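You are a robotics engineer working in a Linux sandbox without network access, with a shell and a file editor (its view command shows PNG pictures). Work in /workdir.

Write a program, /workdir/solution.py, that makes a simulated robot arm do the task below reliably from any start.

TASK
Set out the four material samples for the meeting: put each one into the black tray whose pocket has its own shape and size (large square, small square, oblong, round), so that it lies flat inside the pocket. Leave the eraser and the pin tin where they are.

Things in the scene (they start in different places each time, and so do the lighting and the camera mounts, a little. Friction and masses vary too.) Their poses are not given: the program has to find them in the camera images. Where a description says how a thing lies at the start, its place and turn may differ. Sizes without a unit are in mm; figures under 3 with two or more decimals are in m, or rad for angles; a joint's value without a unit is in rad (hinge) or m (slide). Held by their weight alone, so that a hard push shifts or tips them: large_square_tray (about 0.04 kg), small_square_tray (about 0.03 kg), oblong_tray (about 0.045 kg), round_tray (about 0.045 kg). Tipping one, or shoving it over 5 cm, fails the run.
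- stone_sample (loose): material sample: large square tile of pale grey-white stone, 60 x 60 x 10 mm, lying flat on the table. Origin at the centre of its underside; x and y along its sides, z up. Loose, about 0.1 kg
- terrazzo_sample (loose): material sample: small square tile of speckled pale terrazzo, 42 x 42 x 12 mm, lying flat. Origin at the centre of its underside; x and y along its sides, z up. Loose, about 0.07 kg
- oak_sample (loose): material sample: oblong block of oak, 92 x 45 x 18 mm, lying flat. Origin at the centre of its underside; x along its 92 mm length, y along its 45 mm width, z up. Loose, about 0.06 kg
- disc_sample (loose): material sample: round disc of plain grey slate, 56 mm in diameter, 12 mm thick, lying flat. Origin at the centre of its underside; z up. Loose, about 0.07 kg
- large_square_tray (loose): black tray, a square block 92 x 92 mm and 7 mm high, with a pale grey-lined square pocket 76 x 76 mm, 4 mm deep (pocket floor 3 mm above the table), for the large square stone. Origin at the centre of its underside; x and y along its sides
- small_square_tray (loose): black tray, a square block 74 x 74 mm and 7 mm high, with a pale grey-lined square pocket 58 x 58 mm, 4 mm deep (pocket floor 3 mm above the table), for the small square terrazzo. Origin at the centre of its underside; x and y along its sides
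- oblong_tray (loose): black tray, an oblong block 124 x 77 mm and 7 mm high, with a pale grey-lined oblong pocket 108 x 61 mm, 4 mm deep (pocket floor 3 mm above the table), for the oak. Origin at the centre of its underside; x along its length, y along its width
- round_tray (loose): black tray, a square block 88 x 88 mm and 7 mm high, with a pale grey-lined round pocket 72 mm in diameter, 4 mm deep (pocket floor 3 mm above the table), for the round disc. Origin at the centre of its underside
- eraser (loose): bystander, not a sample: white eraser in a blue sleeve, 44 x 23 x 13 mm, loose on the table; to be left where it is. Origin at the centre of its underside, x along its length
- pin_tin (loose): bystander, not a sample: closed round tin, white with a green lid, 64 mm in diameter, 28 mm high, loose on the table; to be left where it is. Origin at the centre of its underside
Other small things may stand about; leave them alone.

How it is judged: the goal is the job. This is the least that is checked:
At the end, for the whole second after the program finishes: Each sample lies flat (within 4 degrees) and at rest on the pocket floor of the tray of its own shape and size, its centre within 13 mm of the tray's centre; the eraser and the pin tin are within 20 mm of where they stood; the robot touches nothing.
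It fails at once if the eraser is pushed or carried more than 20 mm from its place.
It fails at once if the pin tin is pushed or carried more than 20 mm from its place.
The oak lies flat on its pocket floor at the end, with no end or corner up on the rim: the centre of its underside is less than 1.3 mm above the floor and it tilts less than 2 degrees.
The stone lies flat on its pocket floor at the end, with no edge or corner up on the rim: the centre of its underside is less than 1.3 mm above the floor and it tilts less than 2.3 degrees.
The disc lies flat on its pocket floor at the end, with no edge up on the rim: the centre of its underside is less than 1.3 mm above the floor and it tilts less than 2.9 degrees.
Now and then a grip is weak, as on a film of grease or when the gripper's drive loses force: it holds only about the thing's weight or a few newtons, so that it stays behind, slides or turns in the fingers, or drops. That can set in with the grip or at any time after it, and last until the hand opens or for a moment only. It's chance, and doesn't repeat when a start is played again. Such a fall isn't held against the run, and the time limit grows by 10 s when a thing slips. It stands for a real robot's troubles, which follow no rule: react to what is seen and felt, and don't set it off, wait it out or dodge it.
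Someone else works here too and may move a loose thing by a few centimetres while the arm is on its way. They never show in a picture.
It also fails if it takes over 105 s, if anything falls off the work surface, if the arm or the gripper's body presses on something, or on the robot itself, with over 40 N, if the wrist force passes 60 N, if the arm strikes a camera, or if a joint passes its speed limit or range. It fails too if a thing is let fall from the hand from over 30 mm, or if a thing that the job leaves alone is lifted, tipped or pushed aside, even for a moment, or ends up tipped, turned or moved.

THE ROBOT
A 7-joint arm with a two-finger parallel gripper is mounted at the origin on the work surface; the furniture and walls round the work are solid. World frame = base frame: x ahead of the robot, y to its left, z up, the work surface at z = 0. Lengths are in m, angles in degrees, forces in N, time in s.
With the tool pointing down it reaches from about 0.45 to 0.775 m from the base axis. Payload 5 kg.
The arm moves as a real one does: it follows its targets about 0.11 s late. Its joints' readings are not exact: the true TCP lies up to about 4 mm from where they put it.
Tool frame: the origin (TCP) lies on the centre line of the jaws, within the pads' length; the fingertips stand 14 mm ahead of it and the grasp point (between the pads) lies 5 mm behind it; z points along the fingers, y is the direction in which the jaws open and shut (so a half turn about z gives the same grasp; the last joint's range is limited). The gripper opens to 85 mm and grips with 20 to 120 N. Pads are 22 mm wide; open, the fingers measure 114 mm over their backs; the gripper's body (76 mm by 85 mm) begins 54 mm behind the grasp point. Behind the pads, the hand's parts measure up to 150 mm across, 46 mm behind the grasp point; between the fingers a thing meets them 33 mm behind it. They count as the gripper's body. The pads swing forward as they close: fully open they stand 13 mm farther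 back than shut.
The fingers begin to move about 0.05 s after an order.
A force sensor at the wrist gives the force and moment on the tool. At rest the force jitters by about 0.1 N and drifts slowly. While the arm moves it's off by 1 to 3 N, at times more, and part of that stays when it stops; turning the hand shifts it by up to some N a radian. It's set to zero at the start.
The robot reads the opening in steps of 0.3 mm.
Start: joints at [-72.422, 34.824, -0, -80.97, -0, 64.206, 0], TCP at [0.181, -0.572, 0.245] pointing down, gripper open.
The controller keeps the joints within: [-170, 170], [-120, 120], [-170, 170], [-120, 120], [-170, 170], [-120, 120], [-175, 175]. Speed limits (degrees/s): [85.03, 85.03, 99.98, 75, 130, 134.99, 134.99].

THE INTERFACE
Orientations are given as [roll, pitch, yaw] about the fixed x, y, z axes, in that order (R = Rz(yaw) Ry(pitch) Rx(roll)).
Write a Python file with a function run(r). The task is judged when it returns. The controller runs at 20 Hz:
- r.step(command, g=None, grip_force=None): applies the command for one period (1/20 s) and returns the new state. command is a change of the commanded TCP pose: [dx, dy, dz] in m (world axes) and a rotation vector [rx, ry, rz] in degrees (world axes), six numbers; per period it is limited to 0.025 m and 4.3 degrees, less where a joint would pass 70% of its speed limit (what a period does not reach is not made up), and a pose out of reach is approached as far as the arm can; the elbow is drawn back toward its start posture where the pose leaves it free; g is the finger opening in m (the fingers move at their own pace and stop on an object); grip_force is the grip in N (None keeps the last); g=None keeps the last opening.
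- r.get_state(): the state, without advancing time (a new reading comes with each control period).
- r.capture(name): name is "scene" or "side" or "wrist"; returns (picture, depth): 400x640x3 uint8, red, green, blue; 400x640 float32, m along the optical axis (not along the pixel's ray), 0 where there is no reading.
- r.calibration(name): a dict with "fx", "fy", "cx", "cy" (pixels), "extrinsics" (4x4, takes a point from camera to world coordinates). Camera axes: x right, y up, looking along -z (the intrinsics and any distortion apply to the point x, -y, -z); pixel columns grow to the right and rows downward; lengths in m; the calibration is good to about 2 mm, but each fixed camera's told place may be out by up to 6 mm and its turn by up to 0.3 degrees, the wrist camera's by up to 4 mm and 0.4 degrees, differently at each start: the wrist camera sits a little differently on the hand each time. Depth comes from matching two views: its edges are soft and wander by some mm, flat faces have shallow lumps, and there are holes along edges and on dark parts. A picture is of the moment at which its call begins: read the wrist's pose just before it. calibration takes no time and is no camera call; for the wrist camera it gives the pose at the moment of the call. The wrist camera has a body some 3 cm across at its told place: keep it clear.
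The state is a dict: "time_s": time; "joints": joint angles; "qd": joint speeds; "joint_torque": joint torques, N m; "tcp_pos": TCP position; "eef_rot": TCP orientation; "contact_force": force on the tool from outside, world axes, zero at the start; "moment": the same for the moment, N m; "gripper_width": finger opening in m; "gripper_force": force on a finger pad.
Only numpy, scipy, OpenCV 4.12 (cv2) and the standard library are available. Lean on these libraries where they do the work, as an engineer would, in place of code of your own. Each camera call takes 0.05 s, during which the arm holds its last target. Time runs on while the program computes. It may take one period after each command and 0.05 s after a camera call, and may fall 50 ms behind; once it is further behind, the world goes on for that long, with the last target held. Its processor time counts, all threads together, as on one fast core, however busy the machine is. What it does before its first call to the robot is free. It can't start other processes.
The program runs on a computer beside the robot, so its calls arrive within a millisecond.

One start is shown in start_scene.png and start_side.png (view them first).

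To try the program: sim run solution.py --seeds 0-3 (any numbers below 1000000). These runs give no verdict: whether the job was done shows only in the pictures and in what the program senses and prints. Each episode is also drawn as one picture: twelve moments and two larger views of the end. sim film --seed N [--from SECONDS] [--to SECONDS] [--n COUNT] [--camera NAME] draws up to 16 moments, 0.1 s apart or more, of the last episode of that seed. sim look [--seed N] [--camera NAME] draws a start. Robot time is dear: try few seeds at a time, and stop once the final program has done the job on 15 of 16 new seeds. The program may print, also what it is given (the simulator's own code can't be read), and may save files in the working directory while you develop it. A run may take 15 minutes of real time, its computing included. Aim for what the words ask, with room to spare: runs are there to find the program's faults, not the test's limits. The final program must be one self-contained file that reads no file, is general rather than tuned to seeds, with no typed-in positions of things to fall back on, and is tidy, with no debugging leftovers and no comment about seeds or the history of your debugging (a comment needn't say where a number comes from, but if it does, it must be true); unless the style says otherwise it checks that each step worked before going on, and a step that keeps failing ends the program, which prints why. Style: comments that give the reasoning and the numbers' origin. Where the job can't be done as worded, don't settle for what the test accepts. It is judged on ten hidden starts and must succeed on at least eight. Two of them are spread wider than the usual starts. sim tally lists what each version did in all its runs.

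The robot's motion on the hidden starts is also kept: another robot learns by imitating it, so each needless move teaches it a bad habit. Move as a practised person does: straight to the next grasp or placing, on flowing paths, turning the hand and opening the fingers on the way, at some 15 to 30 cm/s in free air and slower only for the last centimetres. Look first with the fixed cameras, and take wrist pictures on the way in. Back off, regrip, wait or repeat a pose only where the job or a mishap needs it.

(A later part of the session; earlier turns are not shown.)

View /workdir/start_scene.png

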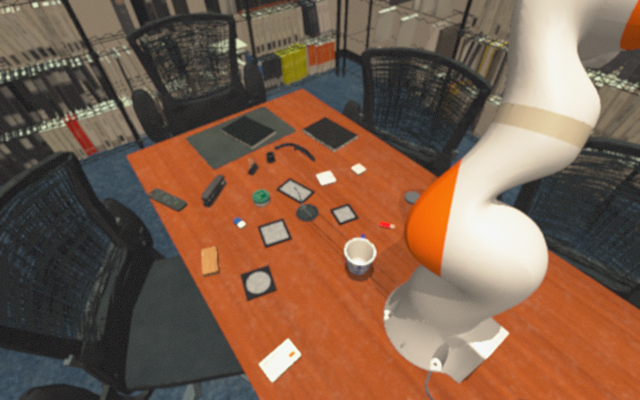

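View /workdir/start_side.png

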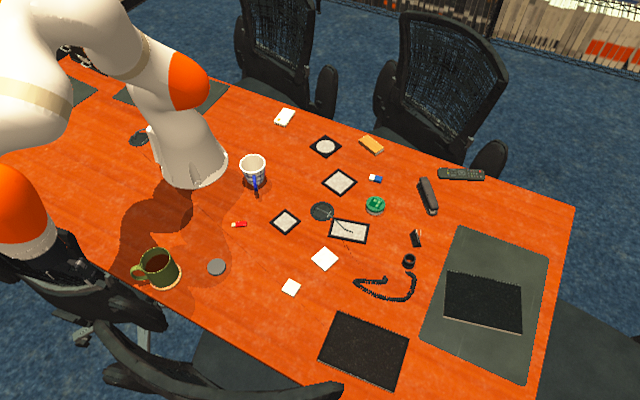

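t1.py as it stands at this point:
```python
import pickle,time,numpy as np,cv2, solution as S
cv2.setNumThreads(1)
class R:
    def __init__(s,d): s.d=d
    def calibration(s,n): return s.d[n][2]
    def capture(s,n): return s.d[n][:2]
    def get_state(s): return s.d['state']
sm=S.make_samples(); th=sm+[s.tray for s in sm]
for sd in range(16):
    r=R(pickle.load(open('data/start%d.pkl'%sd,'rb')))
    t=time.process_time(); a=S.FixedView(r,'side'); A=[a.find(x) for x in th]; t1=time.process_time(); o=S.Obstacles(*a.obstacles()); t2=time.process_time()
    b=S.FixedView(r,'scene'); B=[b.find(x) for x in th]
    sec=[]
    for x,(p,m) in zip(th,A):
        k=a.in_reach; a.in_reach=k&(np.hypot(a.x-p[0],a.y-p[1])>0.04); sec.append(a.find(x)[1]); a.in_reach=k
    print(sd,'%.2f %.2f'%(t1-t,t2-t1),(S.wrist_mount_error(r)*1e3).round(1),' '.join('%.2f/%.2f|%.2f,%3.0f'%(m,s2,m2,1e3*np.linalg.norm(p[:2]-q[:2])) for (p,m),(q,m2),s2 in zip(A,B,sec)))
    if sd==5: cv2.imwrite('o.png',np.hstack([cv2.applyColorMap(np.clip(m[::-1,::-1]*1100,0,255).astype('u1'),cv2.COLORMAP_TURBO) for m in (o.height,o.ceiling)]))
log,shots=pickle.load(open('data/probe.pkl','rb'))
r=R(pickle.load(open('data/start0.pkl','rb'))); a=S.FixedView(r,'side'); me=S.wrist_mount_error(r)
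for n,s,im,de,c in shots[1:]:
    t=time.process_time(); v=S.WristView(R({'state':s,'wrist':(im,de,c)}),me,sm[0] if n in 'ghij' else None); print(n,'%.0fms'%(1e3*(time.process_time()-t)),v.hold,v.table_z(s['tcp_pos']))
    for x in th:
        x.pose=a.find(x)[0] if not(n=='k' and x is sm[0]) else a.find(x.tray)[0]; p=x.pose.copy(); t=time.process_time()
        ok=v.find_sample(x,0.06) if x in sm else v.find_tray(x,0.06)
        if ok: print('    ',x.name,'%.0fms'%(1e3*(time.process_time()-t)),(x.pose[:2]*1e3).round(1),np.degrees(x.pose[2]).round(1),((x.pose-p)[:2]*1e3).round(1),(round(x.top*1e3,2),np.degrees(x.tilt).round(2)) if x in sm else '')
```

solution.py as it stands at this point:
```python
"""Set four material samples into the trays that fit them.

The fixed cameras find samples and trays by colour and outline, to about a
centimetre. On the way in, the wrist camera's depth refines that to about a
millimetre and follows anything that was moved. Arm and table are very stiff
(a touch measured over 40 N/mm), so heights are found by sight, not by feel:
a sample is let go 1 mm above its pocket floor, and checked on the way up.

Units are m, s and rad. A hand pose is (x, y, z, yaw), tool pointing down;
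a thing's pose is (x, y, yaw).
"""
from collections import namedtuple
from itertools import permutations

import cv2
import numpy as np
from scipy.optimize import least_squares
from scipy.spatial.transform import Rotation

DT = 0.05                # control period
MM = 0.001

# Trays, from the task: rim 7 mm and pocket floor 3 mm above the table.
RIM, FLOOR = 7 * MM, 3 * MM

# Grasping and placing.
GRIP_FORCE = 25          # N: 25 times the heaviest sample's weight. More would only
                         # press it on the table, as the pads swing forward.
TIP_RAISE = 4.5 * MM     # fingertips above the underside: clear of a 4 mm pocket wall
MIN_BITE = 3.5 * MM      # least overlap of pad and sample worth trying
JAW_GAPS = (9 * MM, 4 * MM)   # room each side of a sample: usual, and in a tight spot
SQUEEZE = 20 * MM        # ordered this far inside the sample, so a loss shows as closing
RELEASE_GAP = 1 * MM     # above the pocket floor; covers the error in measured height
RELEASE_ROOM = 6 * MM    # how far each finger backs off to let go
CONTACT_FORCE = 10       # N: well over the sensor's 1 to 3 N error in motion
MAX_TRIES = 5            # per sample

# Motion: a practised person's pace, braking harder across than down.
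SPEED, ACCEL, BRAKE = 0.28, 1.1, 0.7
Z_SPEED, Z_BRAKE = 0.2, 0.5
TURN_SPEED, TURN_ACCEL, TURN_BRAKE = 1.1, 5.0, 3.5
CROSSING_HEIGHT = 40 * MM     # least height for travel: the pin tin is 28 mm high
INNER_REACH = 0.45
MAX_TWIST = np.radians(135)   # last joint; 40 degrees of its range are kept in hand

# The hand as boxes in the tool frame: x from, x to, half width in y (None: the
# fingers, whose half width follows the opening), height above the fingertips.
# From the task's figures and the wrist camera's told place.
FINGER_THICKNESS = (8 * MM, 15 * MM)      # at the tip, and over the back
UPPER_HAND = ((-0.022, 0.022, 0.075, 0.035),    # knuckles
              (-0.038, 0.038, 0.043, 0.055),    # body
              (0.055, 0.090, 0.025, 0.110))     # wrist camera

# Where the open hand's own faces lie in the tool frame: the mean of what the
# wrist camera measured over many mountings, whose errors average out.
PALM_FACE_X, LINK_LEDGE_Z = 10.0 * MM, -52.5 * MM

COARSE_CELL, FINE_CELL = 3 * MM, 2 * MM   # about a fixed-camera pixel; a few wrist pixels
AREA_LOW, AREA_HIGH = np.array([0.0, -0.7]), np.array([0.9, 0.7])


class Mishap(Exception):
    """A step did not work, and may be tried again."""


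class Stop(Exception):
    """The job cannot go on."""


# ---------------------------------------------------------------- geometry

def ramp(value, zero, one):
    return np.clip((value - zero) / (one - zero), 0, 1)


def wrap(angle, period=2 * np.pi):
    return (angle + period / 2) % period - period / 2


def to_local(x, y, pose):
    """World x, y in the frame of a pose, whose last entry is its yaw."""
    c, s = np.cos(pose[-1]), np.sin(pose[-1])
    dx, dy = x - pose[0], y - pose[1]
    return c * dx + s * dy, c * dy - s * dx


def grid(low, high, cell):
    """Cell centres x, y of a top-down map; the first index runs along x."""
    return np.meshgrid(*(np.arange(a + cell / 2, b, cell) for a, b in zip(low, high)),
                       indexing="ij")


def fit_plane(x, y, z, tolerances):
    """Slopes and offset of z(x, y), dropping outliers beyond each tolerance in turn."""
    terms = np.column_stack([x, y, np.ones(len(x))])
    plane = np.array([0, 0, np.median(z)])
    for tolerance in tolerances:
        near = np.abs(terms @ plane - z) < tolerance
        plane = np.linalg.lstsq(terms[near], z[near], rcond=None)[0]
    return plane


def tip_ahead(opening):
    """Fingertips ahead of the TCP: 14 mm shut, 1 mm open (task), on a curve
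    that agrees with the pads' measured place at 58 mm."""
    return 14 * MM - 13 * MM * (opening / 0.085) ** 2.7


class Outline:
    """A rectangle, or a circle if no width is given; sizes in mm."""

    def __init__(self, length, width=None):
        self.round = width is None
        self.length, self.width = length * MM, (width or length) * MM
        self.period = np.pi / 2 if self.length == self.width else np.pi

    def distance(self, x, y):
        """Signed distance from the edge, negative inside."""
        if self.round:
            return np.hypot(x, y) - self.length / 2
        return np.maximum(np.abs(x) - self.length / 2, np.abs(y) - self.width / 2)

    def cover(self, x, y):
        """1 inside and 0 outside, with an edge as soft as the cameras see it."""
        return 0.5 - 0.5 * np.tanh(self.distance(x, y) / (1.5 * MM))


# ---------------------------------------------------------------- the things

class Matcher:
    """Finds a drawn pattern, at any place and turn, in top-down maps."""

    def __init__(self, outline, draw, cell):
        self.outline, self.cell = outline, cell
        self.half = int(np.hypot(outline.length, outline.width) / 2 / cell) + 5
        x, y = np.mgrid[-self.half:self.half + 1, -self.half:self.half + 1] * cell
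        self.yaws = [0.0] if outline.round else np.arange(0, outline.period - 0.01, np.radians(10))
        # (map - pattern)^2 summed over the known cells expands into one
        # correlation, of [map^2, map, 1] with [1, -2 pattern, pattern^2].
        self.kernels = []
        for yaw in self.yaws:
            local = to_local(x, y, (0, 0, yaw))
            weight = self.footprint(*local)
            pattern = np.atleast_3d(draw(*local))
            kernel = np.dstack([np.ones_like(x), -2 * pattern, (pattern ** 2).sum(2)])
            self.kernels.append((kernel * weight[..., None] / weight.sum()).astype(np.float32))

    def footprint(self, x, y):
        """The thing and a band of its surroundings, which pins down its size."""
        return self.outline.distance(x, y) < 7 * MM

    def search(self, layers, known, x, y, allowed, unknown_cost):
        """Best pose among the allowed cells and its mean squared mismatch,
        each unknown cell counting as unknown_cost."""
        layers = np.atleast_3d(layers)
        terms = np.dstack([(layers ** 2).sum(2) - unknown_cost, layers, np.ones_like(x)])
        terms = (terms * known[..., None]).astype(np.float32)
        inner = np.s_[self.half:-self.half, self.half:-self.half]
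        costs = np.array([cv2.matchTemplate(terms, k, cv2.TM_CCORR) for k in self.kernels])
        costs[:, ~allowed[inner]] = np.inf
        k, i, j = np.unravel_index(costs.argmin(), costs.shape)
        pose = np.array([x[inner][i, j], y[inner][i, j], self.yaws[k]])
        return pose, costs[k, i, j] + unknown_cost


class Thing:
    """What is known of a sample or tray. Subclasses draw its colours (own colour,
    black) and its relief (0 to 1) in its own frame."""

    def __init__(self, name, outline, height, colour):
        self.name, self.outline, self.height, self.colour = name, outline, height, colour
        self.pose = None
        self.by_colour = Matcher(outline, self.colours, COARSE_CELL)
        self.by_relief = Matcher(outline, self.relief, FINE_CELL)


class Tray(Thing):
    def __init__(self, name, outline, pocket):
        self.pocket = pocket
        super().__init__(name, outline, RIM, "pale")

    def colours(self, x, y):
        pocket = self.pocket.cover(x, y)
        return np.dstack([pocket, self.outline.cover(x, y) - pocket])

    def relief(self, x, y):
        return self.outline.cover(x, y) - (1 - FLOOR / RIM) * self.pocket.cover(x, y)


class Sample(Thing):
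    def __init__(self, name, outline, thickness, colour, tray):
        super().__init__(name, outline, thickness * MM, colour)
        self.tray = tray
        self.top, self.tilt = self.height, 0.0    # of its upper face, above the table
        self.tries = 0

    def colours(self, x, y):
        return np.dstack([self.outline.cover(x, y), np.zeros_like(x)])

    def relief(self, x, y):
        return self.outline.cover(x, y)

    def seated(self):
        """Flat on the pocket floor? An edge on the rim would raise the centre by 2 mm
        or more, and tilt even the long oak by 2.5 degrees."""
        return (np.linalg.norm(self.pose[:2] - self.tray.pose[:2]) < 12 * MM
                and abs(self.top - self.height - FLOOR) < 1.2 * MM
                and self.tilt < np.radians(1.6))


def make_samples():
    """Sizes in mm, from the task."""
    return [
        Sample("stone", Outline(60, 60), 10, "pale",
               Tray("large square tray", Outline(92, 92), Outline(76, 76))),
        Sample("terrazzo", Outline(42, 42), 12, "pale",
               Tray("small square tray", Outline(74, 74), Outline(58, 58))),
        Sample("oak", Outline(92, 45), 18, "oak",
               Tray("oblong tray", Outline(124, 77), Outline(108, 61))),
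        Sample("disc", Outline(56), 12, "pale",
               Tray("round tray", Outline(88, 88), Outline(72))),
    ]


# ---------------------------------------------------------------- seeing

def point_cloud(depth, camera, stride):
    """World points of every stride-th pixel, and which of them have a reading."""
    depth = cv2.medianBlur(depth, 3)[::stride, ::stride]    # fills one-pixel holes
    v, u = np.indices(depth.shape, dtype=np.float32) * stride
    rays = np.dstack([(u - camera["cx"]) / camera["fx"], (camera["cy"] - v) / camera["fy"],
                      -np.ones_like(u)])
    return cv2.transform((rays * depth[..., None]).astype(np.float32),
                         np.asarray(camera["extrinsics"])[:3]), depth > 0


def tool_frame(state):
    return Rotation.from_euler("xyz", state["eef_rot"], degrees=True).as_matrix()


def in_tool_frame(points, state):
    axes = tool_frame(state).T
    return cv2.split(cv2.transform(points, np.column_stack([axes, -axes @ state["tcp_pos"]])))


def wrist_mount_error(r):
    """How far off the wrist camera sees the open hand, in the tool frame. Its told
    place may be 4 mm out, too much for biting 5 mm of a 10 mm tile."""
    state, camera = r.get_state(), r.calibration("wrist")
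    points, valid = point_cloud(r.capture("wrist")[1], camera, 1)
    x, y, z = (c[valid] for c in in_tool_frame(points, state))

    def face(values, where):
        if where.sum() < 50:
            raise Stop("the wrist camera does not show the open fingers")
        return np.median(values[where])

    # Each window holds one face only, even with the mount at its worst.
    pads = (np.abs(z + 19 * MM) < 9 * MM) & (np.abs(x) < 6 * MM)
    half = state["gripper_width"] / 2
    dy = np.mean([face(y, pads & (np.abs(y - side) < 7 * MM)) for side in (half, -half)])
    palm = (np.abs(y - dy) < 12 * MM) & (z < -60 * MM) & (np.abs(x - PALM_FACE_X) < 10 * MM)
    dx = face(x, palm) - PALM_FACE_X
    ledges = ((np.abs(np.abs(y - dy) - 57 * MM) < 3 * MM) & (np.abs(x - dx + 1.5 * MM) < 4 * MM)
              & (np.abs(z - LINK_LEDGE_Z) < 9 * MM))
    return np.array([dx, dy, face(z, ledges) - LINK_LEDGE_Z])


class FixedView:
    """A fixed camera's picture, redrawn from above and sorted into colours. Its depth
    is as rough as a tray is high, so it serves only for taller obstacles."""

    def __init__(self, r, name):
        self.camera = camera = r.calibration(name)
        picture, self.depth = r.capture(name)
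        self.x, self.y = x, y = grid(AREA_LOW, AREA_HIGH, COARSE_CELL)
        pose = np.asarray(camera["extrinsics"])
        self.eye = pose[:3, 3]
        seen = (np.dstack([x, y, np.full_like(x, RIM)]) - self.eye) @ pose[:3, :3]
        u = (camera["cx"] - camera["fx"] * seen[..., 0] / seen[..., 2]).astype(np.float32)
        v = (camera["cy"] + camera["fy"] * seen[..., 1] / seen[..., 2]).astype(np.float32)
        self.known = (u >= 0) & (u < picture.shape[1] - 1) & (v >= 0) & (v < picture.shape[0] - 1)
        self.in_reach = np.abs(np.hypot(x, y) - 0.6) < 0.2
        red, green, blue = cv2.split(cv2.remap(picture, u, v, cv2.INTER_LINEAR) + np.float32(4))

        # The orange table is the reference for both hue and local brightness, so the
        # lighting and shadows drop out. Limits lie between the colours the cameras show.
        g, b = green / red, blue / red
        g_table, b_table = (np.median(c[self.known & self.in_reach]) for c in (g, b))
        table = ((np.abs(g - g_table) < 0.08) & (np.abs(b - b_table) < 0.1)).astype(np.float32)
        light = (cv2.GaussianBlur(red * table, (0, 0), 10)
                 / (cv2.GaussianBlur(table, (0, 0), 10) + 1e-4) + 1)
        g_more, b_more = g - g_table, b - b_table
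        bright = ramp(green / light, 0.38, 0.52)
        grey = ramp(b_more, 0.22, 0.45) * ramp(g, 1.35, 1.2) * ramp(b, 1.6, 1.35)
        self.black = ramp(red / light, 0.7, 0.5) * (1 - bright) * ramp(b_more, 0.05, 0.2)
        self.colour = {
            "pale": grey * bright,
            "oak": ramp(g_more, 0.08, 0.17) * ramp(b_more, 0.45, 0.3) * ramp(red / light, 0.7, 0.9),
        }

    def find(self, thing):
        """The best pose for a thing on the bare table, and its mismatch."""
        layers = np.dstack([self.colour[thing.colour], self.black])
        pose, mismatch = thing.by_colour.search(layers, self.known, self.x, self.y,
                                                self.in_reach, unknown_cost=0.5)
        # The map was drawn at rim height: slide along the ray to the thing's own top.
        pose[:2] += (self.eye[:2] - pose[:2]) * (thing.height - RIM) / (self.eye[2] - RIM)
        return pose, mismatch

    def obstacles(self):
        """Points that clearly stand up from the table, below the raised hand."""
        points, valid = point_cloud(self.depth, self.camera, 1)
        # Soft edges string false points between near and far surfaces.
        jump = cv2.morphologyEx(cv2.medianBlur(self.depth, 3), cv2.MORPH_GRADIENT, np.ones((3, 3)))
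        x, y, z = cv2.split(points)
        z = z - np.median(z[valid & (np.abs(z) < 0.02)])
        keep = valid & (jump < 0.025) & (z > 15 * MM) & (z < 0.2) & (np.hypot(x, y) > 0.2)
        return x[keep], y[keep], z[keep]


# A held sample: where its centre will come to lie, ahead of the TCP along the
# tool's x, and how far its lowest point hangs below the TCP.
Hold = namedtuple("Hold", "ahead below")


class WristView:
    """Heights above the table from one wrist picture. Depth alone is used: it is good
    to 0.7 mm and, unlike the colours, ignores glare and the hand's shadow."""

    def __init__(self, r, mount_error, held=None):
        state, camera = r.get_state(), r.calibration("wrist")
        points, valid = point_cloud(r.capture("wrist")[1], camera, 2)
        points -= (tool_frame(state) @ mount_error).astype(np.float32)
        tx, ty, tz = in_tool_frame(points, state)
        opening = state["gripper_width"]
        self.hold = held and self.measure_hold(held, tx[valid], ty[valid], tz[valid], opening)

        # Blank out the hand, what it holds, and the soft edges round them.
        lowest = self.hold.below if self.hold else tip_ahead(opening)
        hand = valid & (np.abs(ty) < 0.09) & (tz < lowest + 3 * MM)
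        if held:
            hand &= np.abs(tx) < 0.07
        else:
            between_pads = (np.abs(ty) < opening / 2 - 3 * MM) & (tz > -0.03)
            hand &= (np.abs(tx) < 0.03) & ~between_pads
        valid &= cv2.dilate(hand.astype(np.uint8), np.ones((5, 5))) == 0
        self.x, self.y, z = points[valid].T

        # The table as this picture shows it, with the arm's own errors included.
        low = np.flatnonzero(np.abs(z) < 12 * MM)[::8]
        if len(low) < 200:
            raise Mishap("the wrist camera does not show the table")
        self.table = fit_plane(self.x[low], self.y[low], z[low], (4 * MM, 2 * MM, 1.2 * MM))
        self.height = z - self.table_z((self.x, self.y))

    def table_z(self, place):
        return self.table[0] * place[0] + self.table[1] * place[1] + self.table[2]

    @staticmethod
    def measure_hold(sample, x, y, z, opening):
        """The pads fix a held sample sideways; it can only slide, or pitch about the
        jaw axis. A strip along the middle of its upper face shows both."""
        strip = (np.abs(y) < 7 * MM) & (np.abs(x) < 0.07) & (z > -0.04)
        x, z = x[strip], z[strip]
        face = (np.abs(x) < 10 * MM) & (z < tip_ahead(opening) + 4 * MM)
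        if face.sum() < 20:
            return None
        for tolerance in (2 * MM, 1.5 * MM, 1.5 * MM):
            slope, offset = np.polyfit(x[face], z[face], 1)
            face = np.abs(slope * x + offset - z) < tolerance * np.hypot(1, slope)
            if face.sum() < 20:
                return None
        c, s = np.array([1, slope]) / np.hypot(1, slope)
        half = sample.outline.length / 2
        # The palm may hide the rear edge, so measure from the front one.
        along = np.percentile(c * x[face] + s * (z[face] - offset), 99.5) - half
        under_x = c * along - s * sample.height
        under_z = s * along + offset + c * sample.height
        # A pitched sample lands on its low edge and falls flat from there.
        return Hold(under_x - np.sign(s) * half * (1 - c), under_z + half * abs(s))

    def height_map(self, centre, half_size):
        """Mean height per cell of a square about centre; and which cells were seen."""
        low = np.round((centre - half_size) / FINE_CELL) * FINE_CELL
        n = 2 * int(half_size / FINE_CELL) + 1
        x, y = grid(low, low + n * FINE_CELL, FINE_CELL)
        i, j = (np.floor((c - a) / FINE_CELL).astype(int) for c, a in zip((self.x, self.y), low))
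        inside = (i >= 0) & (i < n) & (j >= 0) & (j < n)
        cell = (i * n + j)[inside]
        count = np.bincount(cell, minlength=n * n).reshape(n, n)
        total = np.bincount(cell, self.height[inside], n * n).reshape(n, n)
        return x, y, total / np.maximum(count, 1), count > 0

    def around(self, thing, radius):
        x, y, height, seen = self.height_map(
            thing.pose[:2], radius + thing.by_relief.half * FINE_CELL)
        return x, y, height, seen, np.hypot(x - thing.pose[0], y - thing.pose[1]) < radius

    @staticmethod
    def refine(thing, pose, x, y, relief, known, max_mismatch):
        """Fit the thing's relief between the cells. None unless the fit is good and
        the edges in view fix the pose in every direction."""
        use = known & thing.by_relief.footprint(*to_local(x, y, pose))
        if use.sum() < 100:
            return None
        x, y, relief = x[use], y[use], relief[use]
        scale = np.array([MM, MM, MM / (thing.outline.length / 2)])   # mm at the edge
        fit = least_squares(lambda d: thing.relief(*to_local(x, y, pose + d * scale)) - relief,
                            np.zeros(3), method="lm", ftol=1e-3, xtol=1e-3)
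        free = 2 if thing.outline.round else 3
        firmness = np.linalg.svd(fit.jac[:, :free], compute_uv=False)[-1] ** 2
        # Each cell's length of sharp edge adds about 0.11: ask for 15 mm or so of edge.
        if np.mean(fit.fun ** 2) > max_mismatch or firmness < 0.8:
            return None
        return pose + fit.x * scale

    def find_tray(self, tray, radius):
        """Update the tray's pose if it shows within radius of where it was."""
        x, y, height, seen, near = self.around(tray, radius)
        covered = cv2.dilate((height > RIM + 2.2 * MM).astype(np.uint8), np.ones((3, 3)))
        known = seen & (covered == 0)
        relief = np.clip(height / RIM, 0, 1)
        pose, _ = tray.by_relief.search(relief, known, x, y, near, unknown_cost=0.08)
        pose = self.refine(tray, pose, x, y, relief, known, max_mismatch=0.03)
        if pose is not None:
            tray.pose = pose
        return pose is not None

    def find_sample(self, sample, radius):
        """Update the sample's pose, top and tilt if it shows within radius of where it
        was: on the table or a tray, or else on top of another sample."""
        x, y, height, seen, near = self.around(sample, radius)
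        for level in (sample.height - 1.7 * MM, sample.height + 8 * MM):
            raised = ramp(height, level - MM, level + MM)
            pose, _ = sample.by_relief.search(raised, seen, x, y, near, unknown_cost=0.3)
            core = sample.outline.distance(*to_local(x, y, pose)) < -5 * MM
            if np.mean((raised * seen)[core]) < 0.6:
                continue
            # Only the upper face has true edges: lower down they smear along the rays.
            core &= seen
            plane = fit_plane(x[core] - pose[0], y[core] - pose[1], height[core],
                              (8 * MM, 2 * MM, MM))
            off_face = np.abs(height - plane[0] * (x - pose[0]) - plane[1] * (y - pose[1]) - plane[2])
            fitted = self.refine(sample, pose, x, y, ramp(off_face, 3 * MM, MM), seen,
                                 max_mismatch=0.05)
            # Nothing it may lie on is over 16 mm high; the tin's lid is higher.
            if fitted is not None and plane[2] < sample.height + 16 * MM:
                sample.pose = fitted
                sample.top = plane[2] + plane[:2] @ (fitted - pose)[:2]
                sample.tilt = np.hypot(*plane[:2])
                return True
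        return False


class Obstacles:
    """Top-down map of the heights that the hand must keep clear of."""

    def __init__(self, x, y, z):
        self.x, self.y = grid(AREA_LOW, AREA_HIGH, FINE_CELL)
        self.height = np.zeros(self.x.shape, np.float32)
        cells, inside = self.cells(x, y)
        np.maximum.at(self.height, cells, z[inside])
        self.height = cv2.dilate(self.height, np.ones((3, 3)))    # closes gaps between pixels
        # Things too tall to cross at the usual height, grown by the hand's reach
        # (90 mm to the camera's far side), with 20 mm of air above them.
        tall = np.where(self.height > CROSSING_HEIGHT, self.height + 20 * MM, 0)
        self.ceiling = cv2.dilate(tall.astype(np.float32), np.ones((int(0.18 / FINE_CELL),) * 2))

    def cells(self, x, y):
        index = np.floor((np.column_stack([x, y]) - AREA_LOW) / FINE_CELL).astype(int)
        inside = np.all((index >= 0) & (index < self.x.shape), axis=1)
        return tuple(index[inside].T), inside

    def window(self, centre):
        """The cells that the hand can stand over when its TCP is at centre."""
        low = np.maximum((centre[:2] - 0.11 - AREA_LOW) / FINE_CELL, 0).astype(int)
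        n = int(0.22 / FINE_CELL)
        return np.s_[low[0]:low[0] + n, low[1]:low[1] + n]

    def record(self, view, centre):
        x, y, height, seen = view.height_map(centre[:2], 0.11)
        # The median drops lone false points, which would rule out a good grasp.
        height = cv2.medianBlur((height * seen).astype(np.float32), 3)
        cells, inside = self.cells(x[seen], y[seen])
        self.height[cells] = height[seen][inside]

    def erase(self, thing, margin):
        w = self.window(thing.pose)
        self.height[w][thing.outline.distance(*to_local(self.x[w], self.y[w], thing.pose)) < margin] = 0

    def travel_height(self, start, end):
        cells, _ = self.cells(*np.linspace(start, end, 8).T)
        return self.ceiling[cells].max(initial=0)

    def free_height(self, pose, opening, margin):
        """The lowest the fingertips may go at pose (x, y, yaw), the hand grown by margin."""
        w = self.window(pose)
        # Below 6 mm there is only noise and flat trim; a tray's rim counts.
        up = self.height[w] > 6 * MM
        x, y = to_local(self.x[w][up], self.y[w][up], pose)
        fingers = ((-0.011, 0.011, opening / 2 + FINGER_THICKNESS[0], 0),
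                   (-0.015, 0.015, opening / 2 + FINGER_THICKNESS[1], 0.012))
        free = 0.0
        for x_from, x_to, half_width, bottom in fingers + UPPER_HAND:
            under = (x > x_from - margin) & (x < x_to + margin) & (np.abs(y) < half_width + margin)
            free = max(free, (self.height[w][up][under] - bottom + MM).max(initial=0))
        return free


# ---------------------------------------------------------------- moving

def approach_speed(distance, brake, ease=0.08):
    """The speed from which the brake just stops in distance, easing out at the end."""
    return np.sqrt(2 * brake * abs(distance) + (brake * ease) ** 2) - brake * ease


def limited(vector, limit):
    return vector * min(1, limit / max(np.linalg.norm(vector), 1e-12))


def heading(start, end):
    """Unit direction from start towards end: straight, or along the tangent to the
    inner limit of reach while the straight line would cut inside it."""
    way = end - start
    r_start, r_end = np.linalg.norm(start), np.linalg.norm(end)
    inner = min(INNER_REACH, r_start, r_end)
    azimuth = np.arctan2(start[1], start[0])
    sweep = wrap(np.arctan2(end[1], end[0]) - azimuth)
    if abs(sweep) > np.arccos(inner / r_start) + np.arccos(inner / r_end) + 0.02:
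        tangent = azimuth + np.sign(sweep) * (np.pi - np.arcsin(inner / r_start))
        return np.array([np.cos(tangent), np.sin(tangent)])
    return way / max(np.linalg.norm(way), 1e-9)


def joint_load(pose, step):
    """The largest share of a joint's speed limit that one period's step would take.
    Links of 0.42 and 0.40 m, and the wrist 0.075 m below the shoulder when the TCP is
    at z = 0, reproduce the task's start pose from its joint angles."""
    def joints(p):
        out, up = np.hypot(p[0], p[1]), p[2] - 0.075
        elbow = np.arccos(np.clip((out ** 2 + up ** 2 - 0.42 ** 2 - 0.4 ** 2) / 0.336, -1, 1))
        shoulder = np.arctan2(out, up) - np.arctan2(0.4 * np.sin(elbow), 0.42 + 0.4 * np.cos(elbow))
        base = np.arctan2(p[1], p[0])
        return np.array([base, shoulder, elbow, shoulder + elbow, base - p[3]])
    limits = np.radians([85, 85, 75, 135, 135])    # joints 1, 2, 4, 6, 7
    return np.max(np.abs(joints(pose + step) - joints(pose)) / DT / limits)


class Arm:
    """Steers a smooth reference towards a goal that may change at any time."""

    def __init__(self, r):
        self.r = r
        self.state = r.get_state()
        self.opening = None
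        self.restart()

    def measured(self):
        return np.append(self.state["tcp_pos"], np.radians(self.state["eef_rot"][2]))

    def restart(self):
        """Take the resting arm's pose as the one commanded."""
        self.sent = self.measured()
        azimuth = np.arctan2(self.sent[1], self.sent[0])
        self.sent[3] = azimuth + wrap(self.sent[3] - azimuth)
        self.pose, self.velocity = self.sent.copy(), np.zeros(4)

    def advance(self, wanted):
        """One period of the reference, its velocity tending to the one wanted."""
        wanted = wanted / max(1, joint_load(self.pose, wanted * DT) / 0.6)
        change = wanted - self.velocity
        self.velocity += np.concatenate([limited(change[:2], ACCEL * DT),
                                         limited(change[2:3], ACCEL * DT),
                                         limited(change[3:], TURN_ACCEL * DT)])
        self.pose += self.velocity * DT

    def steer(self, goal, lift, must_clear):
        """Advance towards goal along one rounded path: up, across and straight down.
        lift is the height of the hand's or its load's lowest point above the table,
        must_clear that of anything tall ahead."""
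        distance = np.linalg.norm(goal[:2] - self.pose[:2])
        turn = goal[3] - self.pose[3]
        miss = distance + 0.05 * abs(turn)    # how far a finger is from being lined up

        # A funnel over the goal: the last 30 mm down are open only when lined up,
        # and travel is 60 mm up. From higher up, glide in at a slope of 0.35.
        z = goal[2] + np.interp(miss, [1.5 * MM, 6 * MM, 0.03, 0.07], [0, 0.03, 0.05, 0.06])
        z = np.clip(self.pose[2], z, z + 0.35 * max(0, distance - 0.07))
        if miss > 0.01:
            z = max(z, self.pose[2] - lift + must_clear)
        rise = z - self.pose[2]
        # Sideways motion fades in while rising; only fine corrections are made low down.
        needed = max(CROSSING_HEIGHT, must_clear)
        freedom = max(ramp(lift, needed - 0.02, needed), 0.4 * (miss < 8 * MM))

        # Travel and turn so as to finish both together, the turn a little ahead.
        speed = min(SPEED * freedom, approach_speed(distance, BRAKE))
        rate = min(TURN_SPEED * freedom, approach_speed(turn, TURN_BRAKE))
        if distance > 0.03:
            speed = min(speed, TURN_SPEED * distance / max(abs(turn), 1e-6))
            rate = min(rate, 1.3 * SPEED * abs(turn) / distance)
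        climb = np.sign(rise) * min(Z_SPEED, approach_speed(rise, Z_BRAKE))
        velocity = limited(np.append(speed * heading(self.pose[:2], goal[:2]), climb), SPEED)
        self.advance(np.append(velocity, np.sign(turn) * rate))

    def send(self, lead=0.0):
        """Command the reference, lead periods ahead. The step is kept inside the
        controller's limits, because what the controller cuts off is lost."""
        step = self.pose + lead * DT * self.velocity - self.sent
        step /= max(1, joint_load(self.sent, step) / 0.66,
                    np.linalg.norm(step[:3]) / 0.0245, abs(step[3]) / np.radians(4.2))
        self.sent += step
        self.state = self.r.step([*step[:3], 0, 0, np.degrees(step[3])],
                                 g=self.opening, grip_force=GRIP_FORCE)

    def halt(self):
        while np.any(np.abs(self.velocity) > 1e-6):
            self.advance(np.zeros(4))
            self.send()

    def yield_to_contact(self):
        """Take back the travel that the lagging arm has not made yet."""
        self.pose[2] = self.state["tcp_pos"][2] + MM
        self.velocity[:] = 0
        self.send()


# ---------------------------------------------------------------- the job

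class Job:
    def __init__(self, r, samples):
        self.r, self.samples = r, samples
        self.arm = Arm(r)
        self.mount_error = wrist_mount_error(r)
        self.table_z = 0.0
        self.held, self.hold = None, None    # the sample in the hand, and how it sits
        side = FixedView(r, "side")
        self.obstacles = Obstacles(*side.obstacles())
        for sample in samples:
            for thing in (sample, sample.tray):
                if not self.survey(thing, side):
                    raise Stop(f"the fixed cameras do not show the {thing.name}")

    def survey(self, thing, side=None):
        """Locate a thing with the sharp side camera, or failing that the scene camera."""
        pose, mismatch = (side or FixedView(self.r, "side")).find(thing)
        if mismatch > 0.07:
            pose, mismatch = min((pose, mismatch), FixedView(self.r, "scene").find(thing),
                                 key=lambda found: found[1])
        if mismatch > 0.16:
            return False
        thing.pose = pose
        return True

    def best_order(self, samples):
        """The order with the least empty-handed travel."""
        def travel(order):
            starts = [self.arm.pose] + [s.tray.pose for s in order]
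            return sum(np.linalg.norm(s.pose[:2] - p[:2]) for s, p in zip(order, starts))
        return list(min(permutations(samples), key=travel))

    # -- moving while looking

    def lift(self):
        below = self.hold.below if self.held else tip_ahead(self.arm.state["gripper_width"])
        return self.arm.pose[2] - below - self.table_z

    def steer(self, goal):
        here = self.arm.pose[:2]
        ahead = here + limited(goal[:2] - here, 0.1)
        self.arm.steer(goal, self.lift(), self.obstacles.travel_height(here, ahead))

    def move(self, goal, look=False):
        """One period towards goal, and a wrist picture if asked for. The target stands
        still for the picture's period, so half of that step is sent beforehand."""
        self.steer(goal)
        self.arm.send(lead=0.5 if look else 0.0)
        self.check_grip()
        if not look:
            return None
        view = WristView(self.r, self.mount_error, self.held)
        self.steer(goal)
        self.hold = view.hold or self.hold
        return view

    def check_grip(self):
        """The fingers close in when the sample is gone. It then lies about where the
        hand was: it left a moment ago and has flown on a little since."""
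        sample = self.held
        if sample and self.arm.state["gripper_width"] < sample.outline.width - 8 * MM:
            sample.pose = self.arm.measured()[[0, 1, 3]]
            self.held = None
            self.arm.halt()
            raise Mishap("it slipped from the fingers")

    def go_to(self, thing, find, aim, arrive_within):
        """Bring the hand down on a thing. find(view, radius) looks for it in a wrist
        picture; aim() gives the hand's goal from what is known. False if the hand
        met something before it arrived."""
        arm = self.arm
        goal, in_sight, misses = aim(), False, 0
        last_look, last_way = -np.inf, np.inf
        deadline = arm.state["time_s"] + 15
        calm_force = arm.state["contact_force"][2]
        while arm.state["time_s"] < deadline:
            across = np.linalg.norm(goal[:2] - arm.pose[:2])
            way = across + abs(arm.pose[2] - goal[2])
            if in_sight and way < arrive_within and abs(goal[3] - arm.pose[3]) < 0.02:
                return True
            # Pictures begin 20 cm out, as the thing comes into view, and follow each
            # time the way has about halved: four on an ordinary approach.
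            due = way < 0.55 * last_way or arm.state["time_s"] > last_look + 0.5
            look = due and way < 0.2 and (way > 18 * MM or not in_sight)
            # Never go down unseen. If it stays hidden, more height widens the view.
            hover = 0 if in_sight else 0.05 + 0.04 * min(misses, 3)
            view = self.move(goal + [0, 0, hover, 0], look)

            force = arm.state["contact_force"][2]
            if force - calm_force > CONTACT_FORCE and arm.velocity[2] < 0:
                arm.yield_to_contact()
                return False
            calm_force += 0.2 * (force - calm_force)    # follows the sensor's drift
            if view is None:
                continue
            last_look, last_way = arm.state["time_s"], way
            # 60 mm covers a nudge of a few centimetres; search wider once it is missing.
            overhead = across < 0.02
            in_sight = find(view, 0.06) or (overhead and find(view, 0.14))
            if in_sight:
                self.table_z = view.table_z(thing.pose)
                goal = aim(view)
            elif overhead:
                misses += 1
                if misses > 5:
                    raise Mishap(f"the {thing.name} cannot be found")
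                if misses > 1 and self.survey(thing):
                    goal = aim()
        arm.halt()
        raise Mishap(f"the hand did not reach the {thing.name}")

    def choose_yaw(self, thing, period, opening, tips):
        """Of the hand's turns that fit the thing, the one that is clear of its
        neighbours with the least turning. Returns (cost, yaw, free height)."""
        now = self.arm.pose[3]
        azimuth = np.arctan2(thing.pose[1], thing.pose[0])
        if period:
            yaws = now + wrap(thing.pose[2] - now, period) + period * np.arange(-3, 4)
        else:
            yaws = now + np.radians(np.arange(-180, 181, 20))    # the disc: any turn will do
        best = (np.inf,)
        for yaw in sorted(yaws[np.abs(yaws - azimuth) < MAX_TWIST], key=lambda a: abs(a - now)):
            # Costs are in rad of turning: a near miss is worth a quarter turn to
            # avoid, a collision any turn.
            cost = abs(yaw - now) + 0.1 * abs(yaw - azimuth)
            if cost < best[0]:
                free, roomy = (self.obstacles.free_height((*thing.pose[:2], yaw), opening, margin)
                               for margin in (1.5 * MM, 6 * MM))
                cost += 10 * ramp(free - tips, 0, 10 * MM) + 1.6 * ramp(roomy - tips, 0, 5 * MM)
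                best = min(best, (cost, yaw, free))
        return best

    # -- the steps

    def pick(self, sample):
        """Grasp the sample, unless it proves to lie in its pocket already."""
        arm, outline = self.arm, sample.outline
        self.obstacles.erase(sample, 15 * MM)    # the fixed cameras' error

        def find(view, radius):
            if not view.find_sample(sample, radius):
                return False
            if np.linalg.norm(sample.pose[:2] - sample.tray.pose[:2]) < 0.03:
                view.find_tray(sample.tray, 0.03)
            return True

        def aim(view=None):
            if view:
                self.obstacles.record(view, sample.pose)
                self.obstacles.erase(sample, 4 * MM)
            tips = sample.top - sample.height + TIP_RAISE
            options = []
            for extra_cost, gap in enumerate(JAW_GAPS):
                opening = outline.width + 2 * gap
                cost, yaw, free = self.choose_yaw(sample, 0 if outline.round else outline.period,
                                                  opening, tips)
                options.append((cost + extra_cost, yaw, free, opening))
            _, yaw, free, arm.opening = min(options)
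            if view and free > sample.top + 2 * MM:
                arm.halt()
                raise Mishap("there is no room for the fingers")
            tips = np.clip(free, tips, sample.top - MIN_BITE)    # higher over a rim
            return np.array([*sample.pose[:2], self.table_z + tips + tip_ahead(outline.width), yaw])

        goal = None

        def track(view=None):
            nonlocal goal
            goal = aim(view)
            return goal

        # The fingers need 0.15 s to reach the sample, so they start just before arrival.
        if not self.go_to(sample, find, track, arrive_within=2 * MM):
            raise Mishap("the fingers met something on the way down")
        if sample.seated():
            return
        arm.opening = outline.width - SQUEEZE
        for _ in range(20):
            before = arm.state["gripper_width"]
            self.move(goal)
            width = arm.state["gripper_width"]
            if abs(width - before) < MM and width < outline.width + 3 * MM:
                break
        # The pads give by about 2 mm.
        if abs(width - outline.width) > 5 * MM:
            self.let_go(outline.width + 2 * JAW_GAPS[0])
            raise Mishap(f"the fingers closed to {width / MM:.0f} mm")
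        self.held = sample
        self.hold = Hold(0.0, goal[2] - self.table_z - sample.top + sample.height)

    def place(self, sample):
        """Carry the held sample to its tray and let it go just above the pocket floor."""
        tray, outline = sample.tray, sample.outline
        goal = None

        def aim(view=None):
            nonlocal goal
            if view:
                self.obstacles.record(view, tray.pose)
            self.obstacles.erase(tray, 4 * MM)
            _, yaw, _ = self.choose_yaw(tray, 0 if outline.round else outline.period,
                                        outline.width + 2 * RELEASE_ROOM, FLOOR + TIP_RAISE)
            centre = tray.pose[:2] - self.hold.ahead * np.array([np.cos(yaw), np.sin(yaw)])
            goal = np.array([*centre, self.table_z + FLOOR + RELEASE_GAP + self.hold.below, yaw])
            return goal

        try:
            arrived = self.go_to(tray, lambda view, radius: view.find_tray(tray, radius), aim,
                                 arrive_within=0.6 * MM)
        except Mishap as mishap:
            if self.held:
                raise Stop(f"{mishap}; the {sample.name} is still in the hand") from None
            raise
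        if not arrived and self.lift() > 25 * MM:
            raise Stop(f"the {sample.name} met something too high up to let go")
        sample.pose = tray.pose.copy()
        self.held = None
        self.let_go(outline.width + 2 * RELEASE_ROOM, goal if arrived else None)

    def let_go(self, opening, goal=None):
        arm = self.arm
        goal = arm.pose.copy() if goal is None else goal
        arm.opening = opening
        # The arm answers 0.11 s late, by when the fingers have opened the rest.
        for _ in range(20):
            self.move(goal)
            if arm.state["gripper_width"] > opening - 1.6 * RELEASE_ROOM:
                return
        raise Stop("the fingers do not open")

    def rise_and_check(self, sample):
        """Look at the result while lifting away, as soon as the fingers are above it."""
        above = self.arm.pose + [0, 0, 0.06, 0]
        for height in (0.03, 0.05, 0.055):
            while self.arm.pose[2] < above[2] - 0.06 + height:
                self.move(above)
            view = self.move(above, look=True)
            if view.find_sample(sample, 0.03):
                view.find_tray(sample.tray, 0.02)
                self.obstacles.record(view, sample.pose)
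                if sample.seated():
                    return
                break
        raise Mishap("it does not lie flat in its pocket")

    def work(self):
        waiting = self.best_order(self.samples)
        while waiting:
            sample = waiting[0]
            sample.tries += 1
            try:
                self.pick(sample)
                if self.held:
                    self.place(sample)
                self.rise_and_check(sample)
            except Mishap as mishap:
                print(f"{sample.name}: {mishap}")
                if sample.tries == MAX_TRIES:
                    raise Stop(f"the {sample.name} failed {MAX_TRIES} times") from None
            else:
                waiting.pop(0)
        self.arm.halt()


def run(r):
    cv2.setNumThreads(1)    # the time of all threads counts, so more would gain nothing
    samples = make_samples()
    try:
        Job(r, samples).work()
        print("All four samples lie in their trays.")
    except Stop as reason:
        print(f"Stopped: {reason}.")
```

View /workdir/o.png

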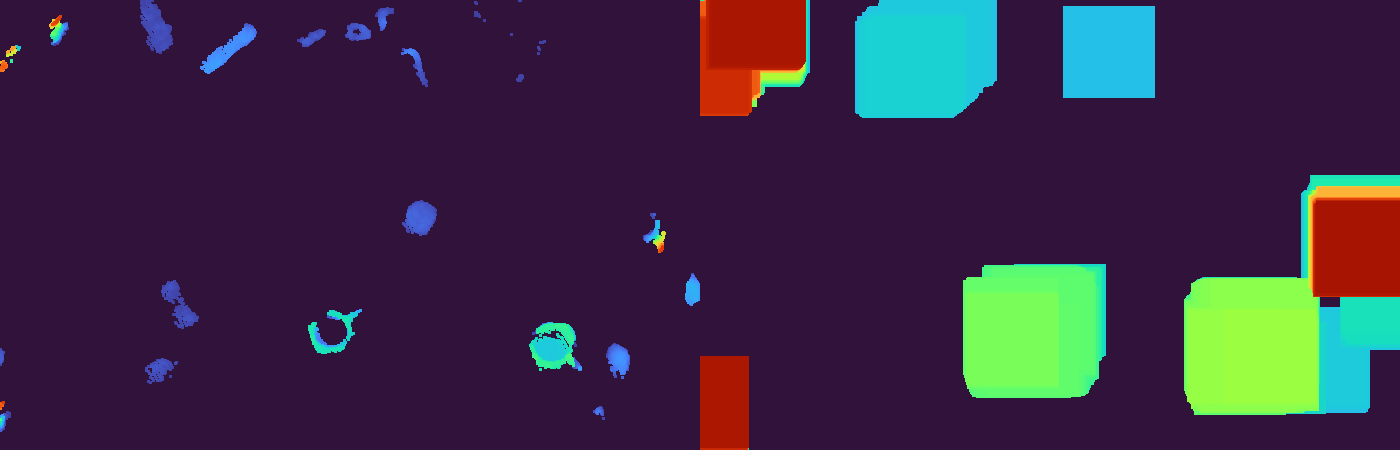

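```bash
cd /workdir; cat > ed.py <<'E'
import re
s=open('solution.py').read()
def rep(a,b):
    global s
    assert s.count(a)==1,(s.count(a),a); s=s.replace(a,b)
def between(a,b,new):
    global s
    i=s.index(a); j=s.index(b,i); s=s[:i]+new+s[j:]
E
cat > e1.py <<'E'
exec(open('ed.py').read())
rep('AREA_LOW, AREA_HIGH = np.array([0.0, -0.7]), np.array([0.9, 0.7])','AREA_LOW, AREA_HIGH = np.array([0.0, -0.66]), np.array([0.9, 0.66])')
between('    def cover(self','\n\n# ------','''    def cover(self, x, y, soft=1.5 * MM):
        """1 inside and 0 outside, with an edge as soft as the cameras see it."""
        return 0.5 - 0.5 * np.tanh(self.distance(x, y) / soft)

    def footprint(self, x, y):
        """The shape and a band of its surroundings, which pins down its size."""
        return self.distance(x, y) < 7 * MM

    def fit(self, pose, residuals):
        """The least-squares pose near the one given, its mean squared residual, and how
        firmly it is fixed in its weakest direction (squared residual per mm^2)."""
        scale = np.diag([MM, MM, MM / (self.length / 2)])[:, :2 if self.round else 3]
        fit = least_squares(lambda d: residuals(pose + scale @ d), np.zeros(scale.shape[1]),
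                            method="lm", ftol=1e-3, xtol=1e-3)
        firmness = np.linalg.svd(fit.jac, compute_uv=False)[-1] ** 2
        return pose + scale @ fit.x, np.mean(fit.fun ** 2), firmness
''')
between('class Matcher','class Thing','''class Matcher:
    """Finds a drawn pattern, at any place and turn, in top-down maps."""

    def __init__(self, outline, draw, cell, turn_step):
        self.half = int((np.hypot(outline.length, outline.width) / 2 + 10 * MM) / cell)
        x, y = np.mgrid[-self.half:self.half + 1, -self.half:self.half + 1] * cell
        self.yaws = [0.0] if outline.round else np.arange(0, outline.period - 0.01, turn_step)
        # (map - pattern)^2 summed over the known cells expands into one
        # correlation, of [map^2, map, 1] with [1, -2 pattern, pattern^2].
        self.kernels = []
        for yaw in self.yaws:
            local = to_local(x, y, (0, 0, yaw))
            weight = outline.footprint(*local)
            pattern = np.atleast_3d(draw(*local))
            kernel = np.dstack([np.ones_like(x), -2 * pattern, (pattern ** 2).sum(2)])
            self.kernels.append((kernel * weight[..., None] / weight.sum()).astype(np.float32))

    def search(self, layers, known, x, y, allowed, unknown_cost, count=1):
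        """The count best distinct poses among the allowed cells, by mean squared
        mismatch, each unknown cell counting as unknown_cost."""
        layers = np.atleast_3d(layers)
        terms = np.dstack([(layers ** 2).sum(2) - unknown_cost, layers, np.ones_like(x)])
        terms = (terms * known[..., None]).astype(np.float32)
        costs = np.array([cv2.matchTemplate(terms, k, cv2.TM_CCORR) for k in self.kernels])
        x, y, allowed = (a[self.half:-self.half, self.half:-self.half] for a in (x, y, allowed))
        costs[:, ~allowed] = np.inf
        poses = []
        for _ in range(count):
            k, i, j = np.unravel_index(costs.argmin(), costs.shape)
            poses.append(np.array([x[i, j], y[i, j], self.yaws[k]]))
            costs[:, np.hypot(x - x[i, j], y - y[i, j]) < 0.04] = np.inf
        return poses


''')
rep('''Matcher(outline, self.colours, COARSE_CELL)''','Matcher(outline, self.colours, 2 * COARSE_CELL, np.radians(15))')
rep('''Matcher(outline, self.relief, FINE_CELL)''','Matcher(outline, self.relief, FINE_CELL, np.radians(10))')
rep('''        pocket = self.pocket.cover(x, y)
        return np.dstack([pocket, self.outline.cover(x, y) - pocket])''','''        pocket = self.pocket.cover(x, y, COARSE_CELL)
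        return np.stack([pocket, self.outline.cover(x, y, COARSE_CELL) - pocket], -1)''')
rep('np.dstack([self.outline.cover(x, y), np.zeros_like(x)])','np.stack([self.outline.cover(x, y, COARSE_CELL), np.zeros_like(x)], -1)')
between('    def find(self, thing)','    def obstacles','''    def find(self, thing):
        """The best pose for a thing on the bare table, and its mismatch. A search at
        half resolution proposes three places; a close fit decides between them."""
        layers = np.dstack([self.colour[thing.colour], self.black])
        small, x, y = (cv2.resize(a, None, fx=0.5, fy=0.5, interpolation=cv2.INTER_AREA)
                       for a in (layers, self.x, self.y))
        places = thing.by_colour.search(small, self.known[::2, ::2], x, y,
                                        self.in_reach[::2, ::2], unknown_cost=0.5, count=3)
        return min((self.fit(thing, pose, layers) for pose in places), key=lambda found: found[1])

    def fit(self, thing, pose, layers):
        """Fit the silhouette, side walls included: at this slant they fill a square's
        corners or swell a disc enough to confuse the two."""
        use = thing.outline.distance(*to_local(self.x, self.y, pose)) < 12 * MM
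        own, black = layers[use].T
        # Where each cell's ray passes the thing's top, middle and base.
        shares = (np.array([[thing.height], [thing.height / 2], [0]]) - RIM) / (self.eye[2] - RIM)
        x, y = (c[use] + (e - c[use]) * shares for c, e in zip((self.x, self.y), self.eye))

        def residuals(trial):
            lx, ly = to_local(x, y, trial)
            cover = thing.outline.cover(lx, ly, COARSE_CELL)
            return np.concatenate([cover.max(0) - np.minimum(own + black, 1),
                                   thing.colours(lx[0], ly[0])[:, 1] - black * cover[0]])
        return thing.outline.fit(pose, residuals)[:2]

''')
between('        use = known & thing.by_relief','    def find_tray','''        use = known & thing.outline.footprint(*to_local(x, y, pose))
        if use.sum() < 100:
            return None
        x, y, relief = x[use], y[use], relief[use]
        pose, mismatch, firmness = thing.outline.fit(
            pose, lambda trial: thing.relief(*to_local(x, y, trial)) - relief)
        # Each cell along a full step adds about 0.11: ask for some 15 mm of edge.
        return pose if mismatch < max_mismatch and firmness > 0.8 else None

''')
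rep('pose, _ = tray.by_relief','[pose] = tray.by_relief'); rep('pose, _ = sample.by_relief','[pose] = sample.by_relief')
open('solution.py','w').write(s)
E
python3 e1.py; sed -i "s/%.2f\/%.2f|%.2f,%3.0f/%.0f\/%.0f|%.0f,%.0f /; s/%(m,s2,m2,/%(m*1e3,s2*1e3,m2*1e3,/" t1.py; python3 t1.py | head -24
```

```text
0 0.34 0.01 [-1.5  2.2 -1. ] 7/16|4,6  9/28|6,5  22/19|18,16  9/32|20,6  19/82|68,6  19/60|90,7  19/181|49,5  17/105|55,5 
1 0.34 0.01 [-0.8 -1.8 -0.7] 22/25|10,4  9/17|5,3  16/17|20,1  15/38|13,4  19/87|52,10  23/75|51,10  19/159|65,13  22/65|33,7 
2 0.33 0.01 [-2.6  1.5  1. ] 10/25|9,10  12/34|6,9  6/6|6,13  9/28|16,13  18/82|84,680  22/73|67,18  23/176|56,17  19/68|26,11 
3 0.29 0.01 [ 0.8  1.2 -1.1] 7/17|8,2  13/28|8,3  5/5|2,2  12/31|9,7  25/87|61,6  24/68|60,9  19/167|64,4  24/113|39,11 
4 0.31 0.01 [1.6 0.9 3.3] 8/26|8,4  11/26|5,4  6/6|8,4  11/42|18,4  24/82|51,5  26/70|49,5  20/184|65,5  17/114|66,5 
5 0.30 0.01 [3.3 1.8 2.2] 8/21|12,11  10/27|26,628  14/16|10,10  12/39|16,9  25/82|36,6  21/63|66,6  21/158|60,6  21/121|48,5 
6 0.30 0.01 [ 0.4  2.2 -2.4] 8/26|9,5  24/29|6,581  9/9|20,19  12/27|15,9  29/83|40,2  20/71|84,3  29/168|37,3  19/141|53,1 
7 0.30 0.01 [ 0.5 -0.3 -0.4] 10/17|6,3  9/26|5,4  13/16|23,12  13/31|15,0  21/91|99,627  26/50|77,8  40/179|79,7  27/118|54,6 
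8 0.32 0.01 [-0.3 -0.6 -0.5] 9/31|5,11  10/26|5,12  32/14|8,5  15/33|19,10  23/84|72,8  25/55|83,8  29/183|43,10  26/120|31,8 
9 0.30 0.01 [ 0.   2.5 -0.3] 8/23|10,2  11/32|6,7  19/11|23,4  15/28|10,4  23/87|71,8  33/64|44,3  25/165|46,2  21/124|54,5 
10 0.30 0.01 [-1.7 -1.6  2.1] 7/19|4,11  9/22|7,12  20/20|10,9  19/32|18,11  25/81|47,8  30/58|84,3  36/185|66,4  18/136|80,1 
11 0.31 0.01 [-2.5  1.9  1.7] 7/17|42,793  8/41|5,6  5/5|3,9  12/33|13,6  18/76|40,8  18/46|75,11  18/163|39,8  16/103|50,9 
12 0.31 0.01 [ 2.1  0.8 -2.4] 9/18|8,9  10/31|8,9  13/13|3,10  13/30|12,8  20/90|80,2  23/70|86,3  27/162|38,5  22/118|77,3 
13 0.32 0.01 [ 0.1  2.9 -1.3] 8/15|10,9  9/29|3,9  5/5|3,5  11/34|12,8  33/76|73,5  24/48|60,3  18/159|58,2  17/115|64,2 
14 0.33 0.01 [-1.3  1.9 -0.3] 13/19|4,10  10/36|6,10  14/11|25,9  13/41|15,12  31/85|95,520  23/52|76,14  18/162|78,14  20/74|53,14 
15 0.30 0.01 [ 1.6 -2.7 -2.2] 8/20|9,5  10/34|18,300  10/13|24,7  12/35|15,5  22/81|43,6  26/72|40,5  44/159|49,8  17/66|48,7 
a 3ms None 0.001225484093067564
     terrazzo 14ms [ 340.7 -277.2] 17.9 [ 0.2 -3.9] (np.float64(11.95), np.float64(0.73))
     disc 4ms [643.3 -72. ] 0.0 [ 0.1 -0.9] (np.float64(12.03), np.float64(0.46))
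     large square tray 20ms [432.9 -67.2] 22.6 [-1.1 -2.9] 
     small square tray 19ms [ 463.  -266.3] 82.5 [-1.  -2.7] 
b 3ms None 0.0009101340304337404
     stone 16ms [427.4  62.7] 81.4 [ 1.8 -5.8] (np.float64(10.02), np.float64(0.04))
     large square tray 20ms [435.3 -68.4] 22.4 [ 1.3 -4.1]
```

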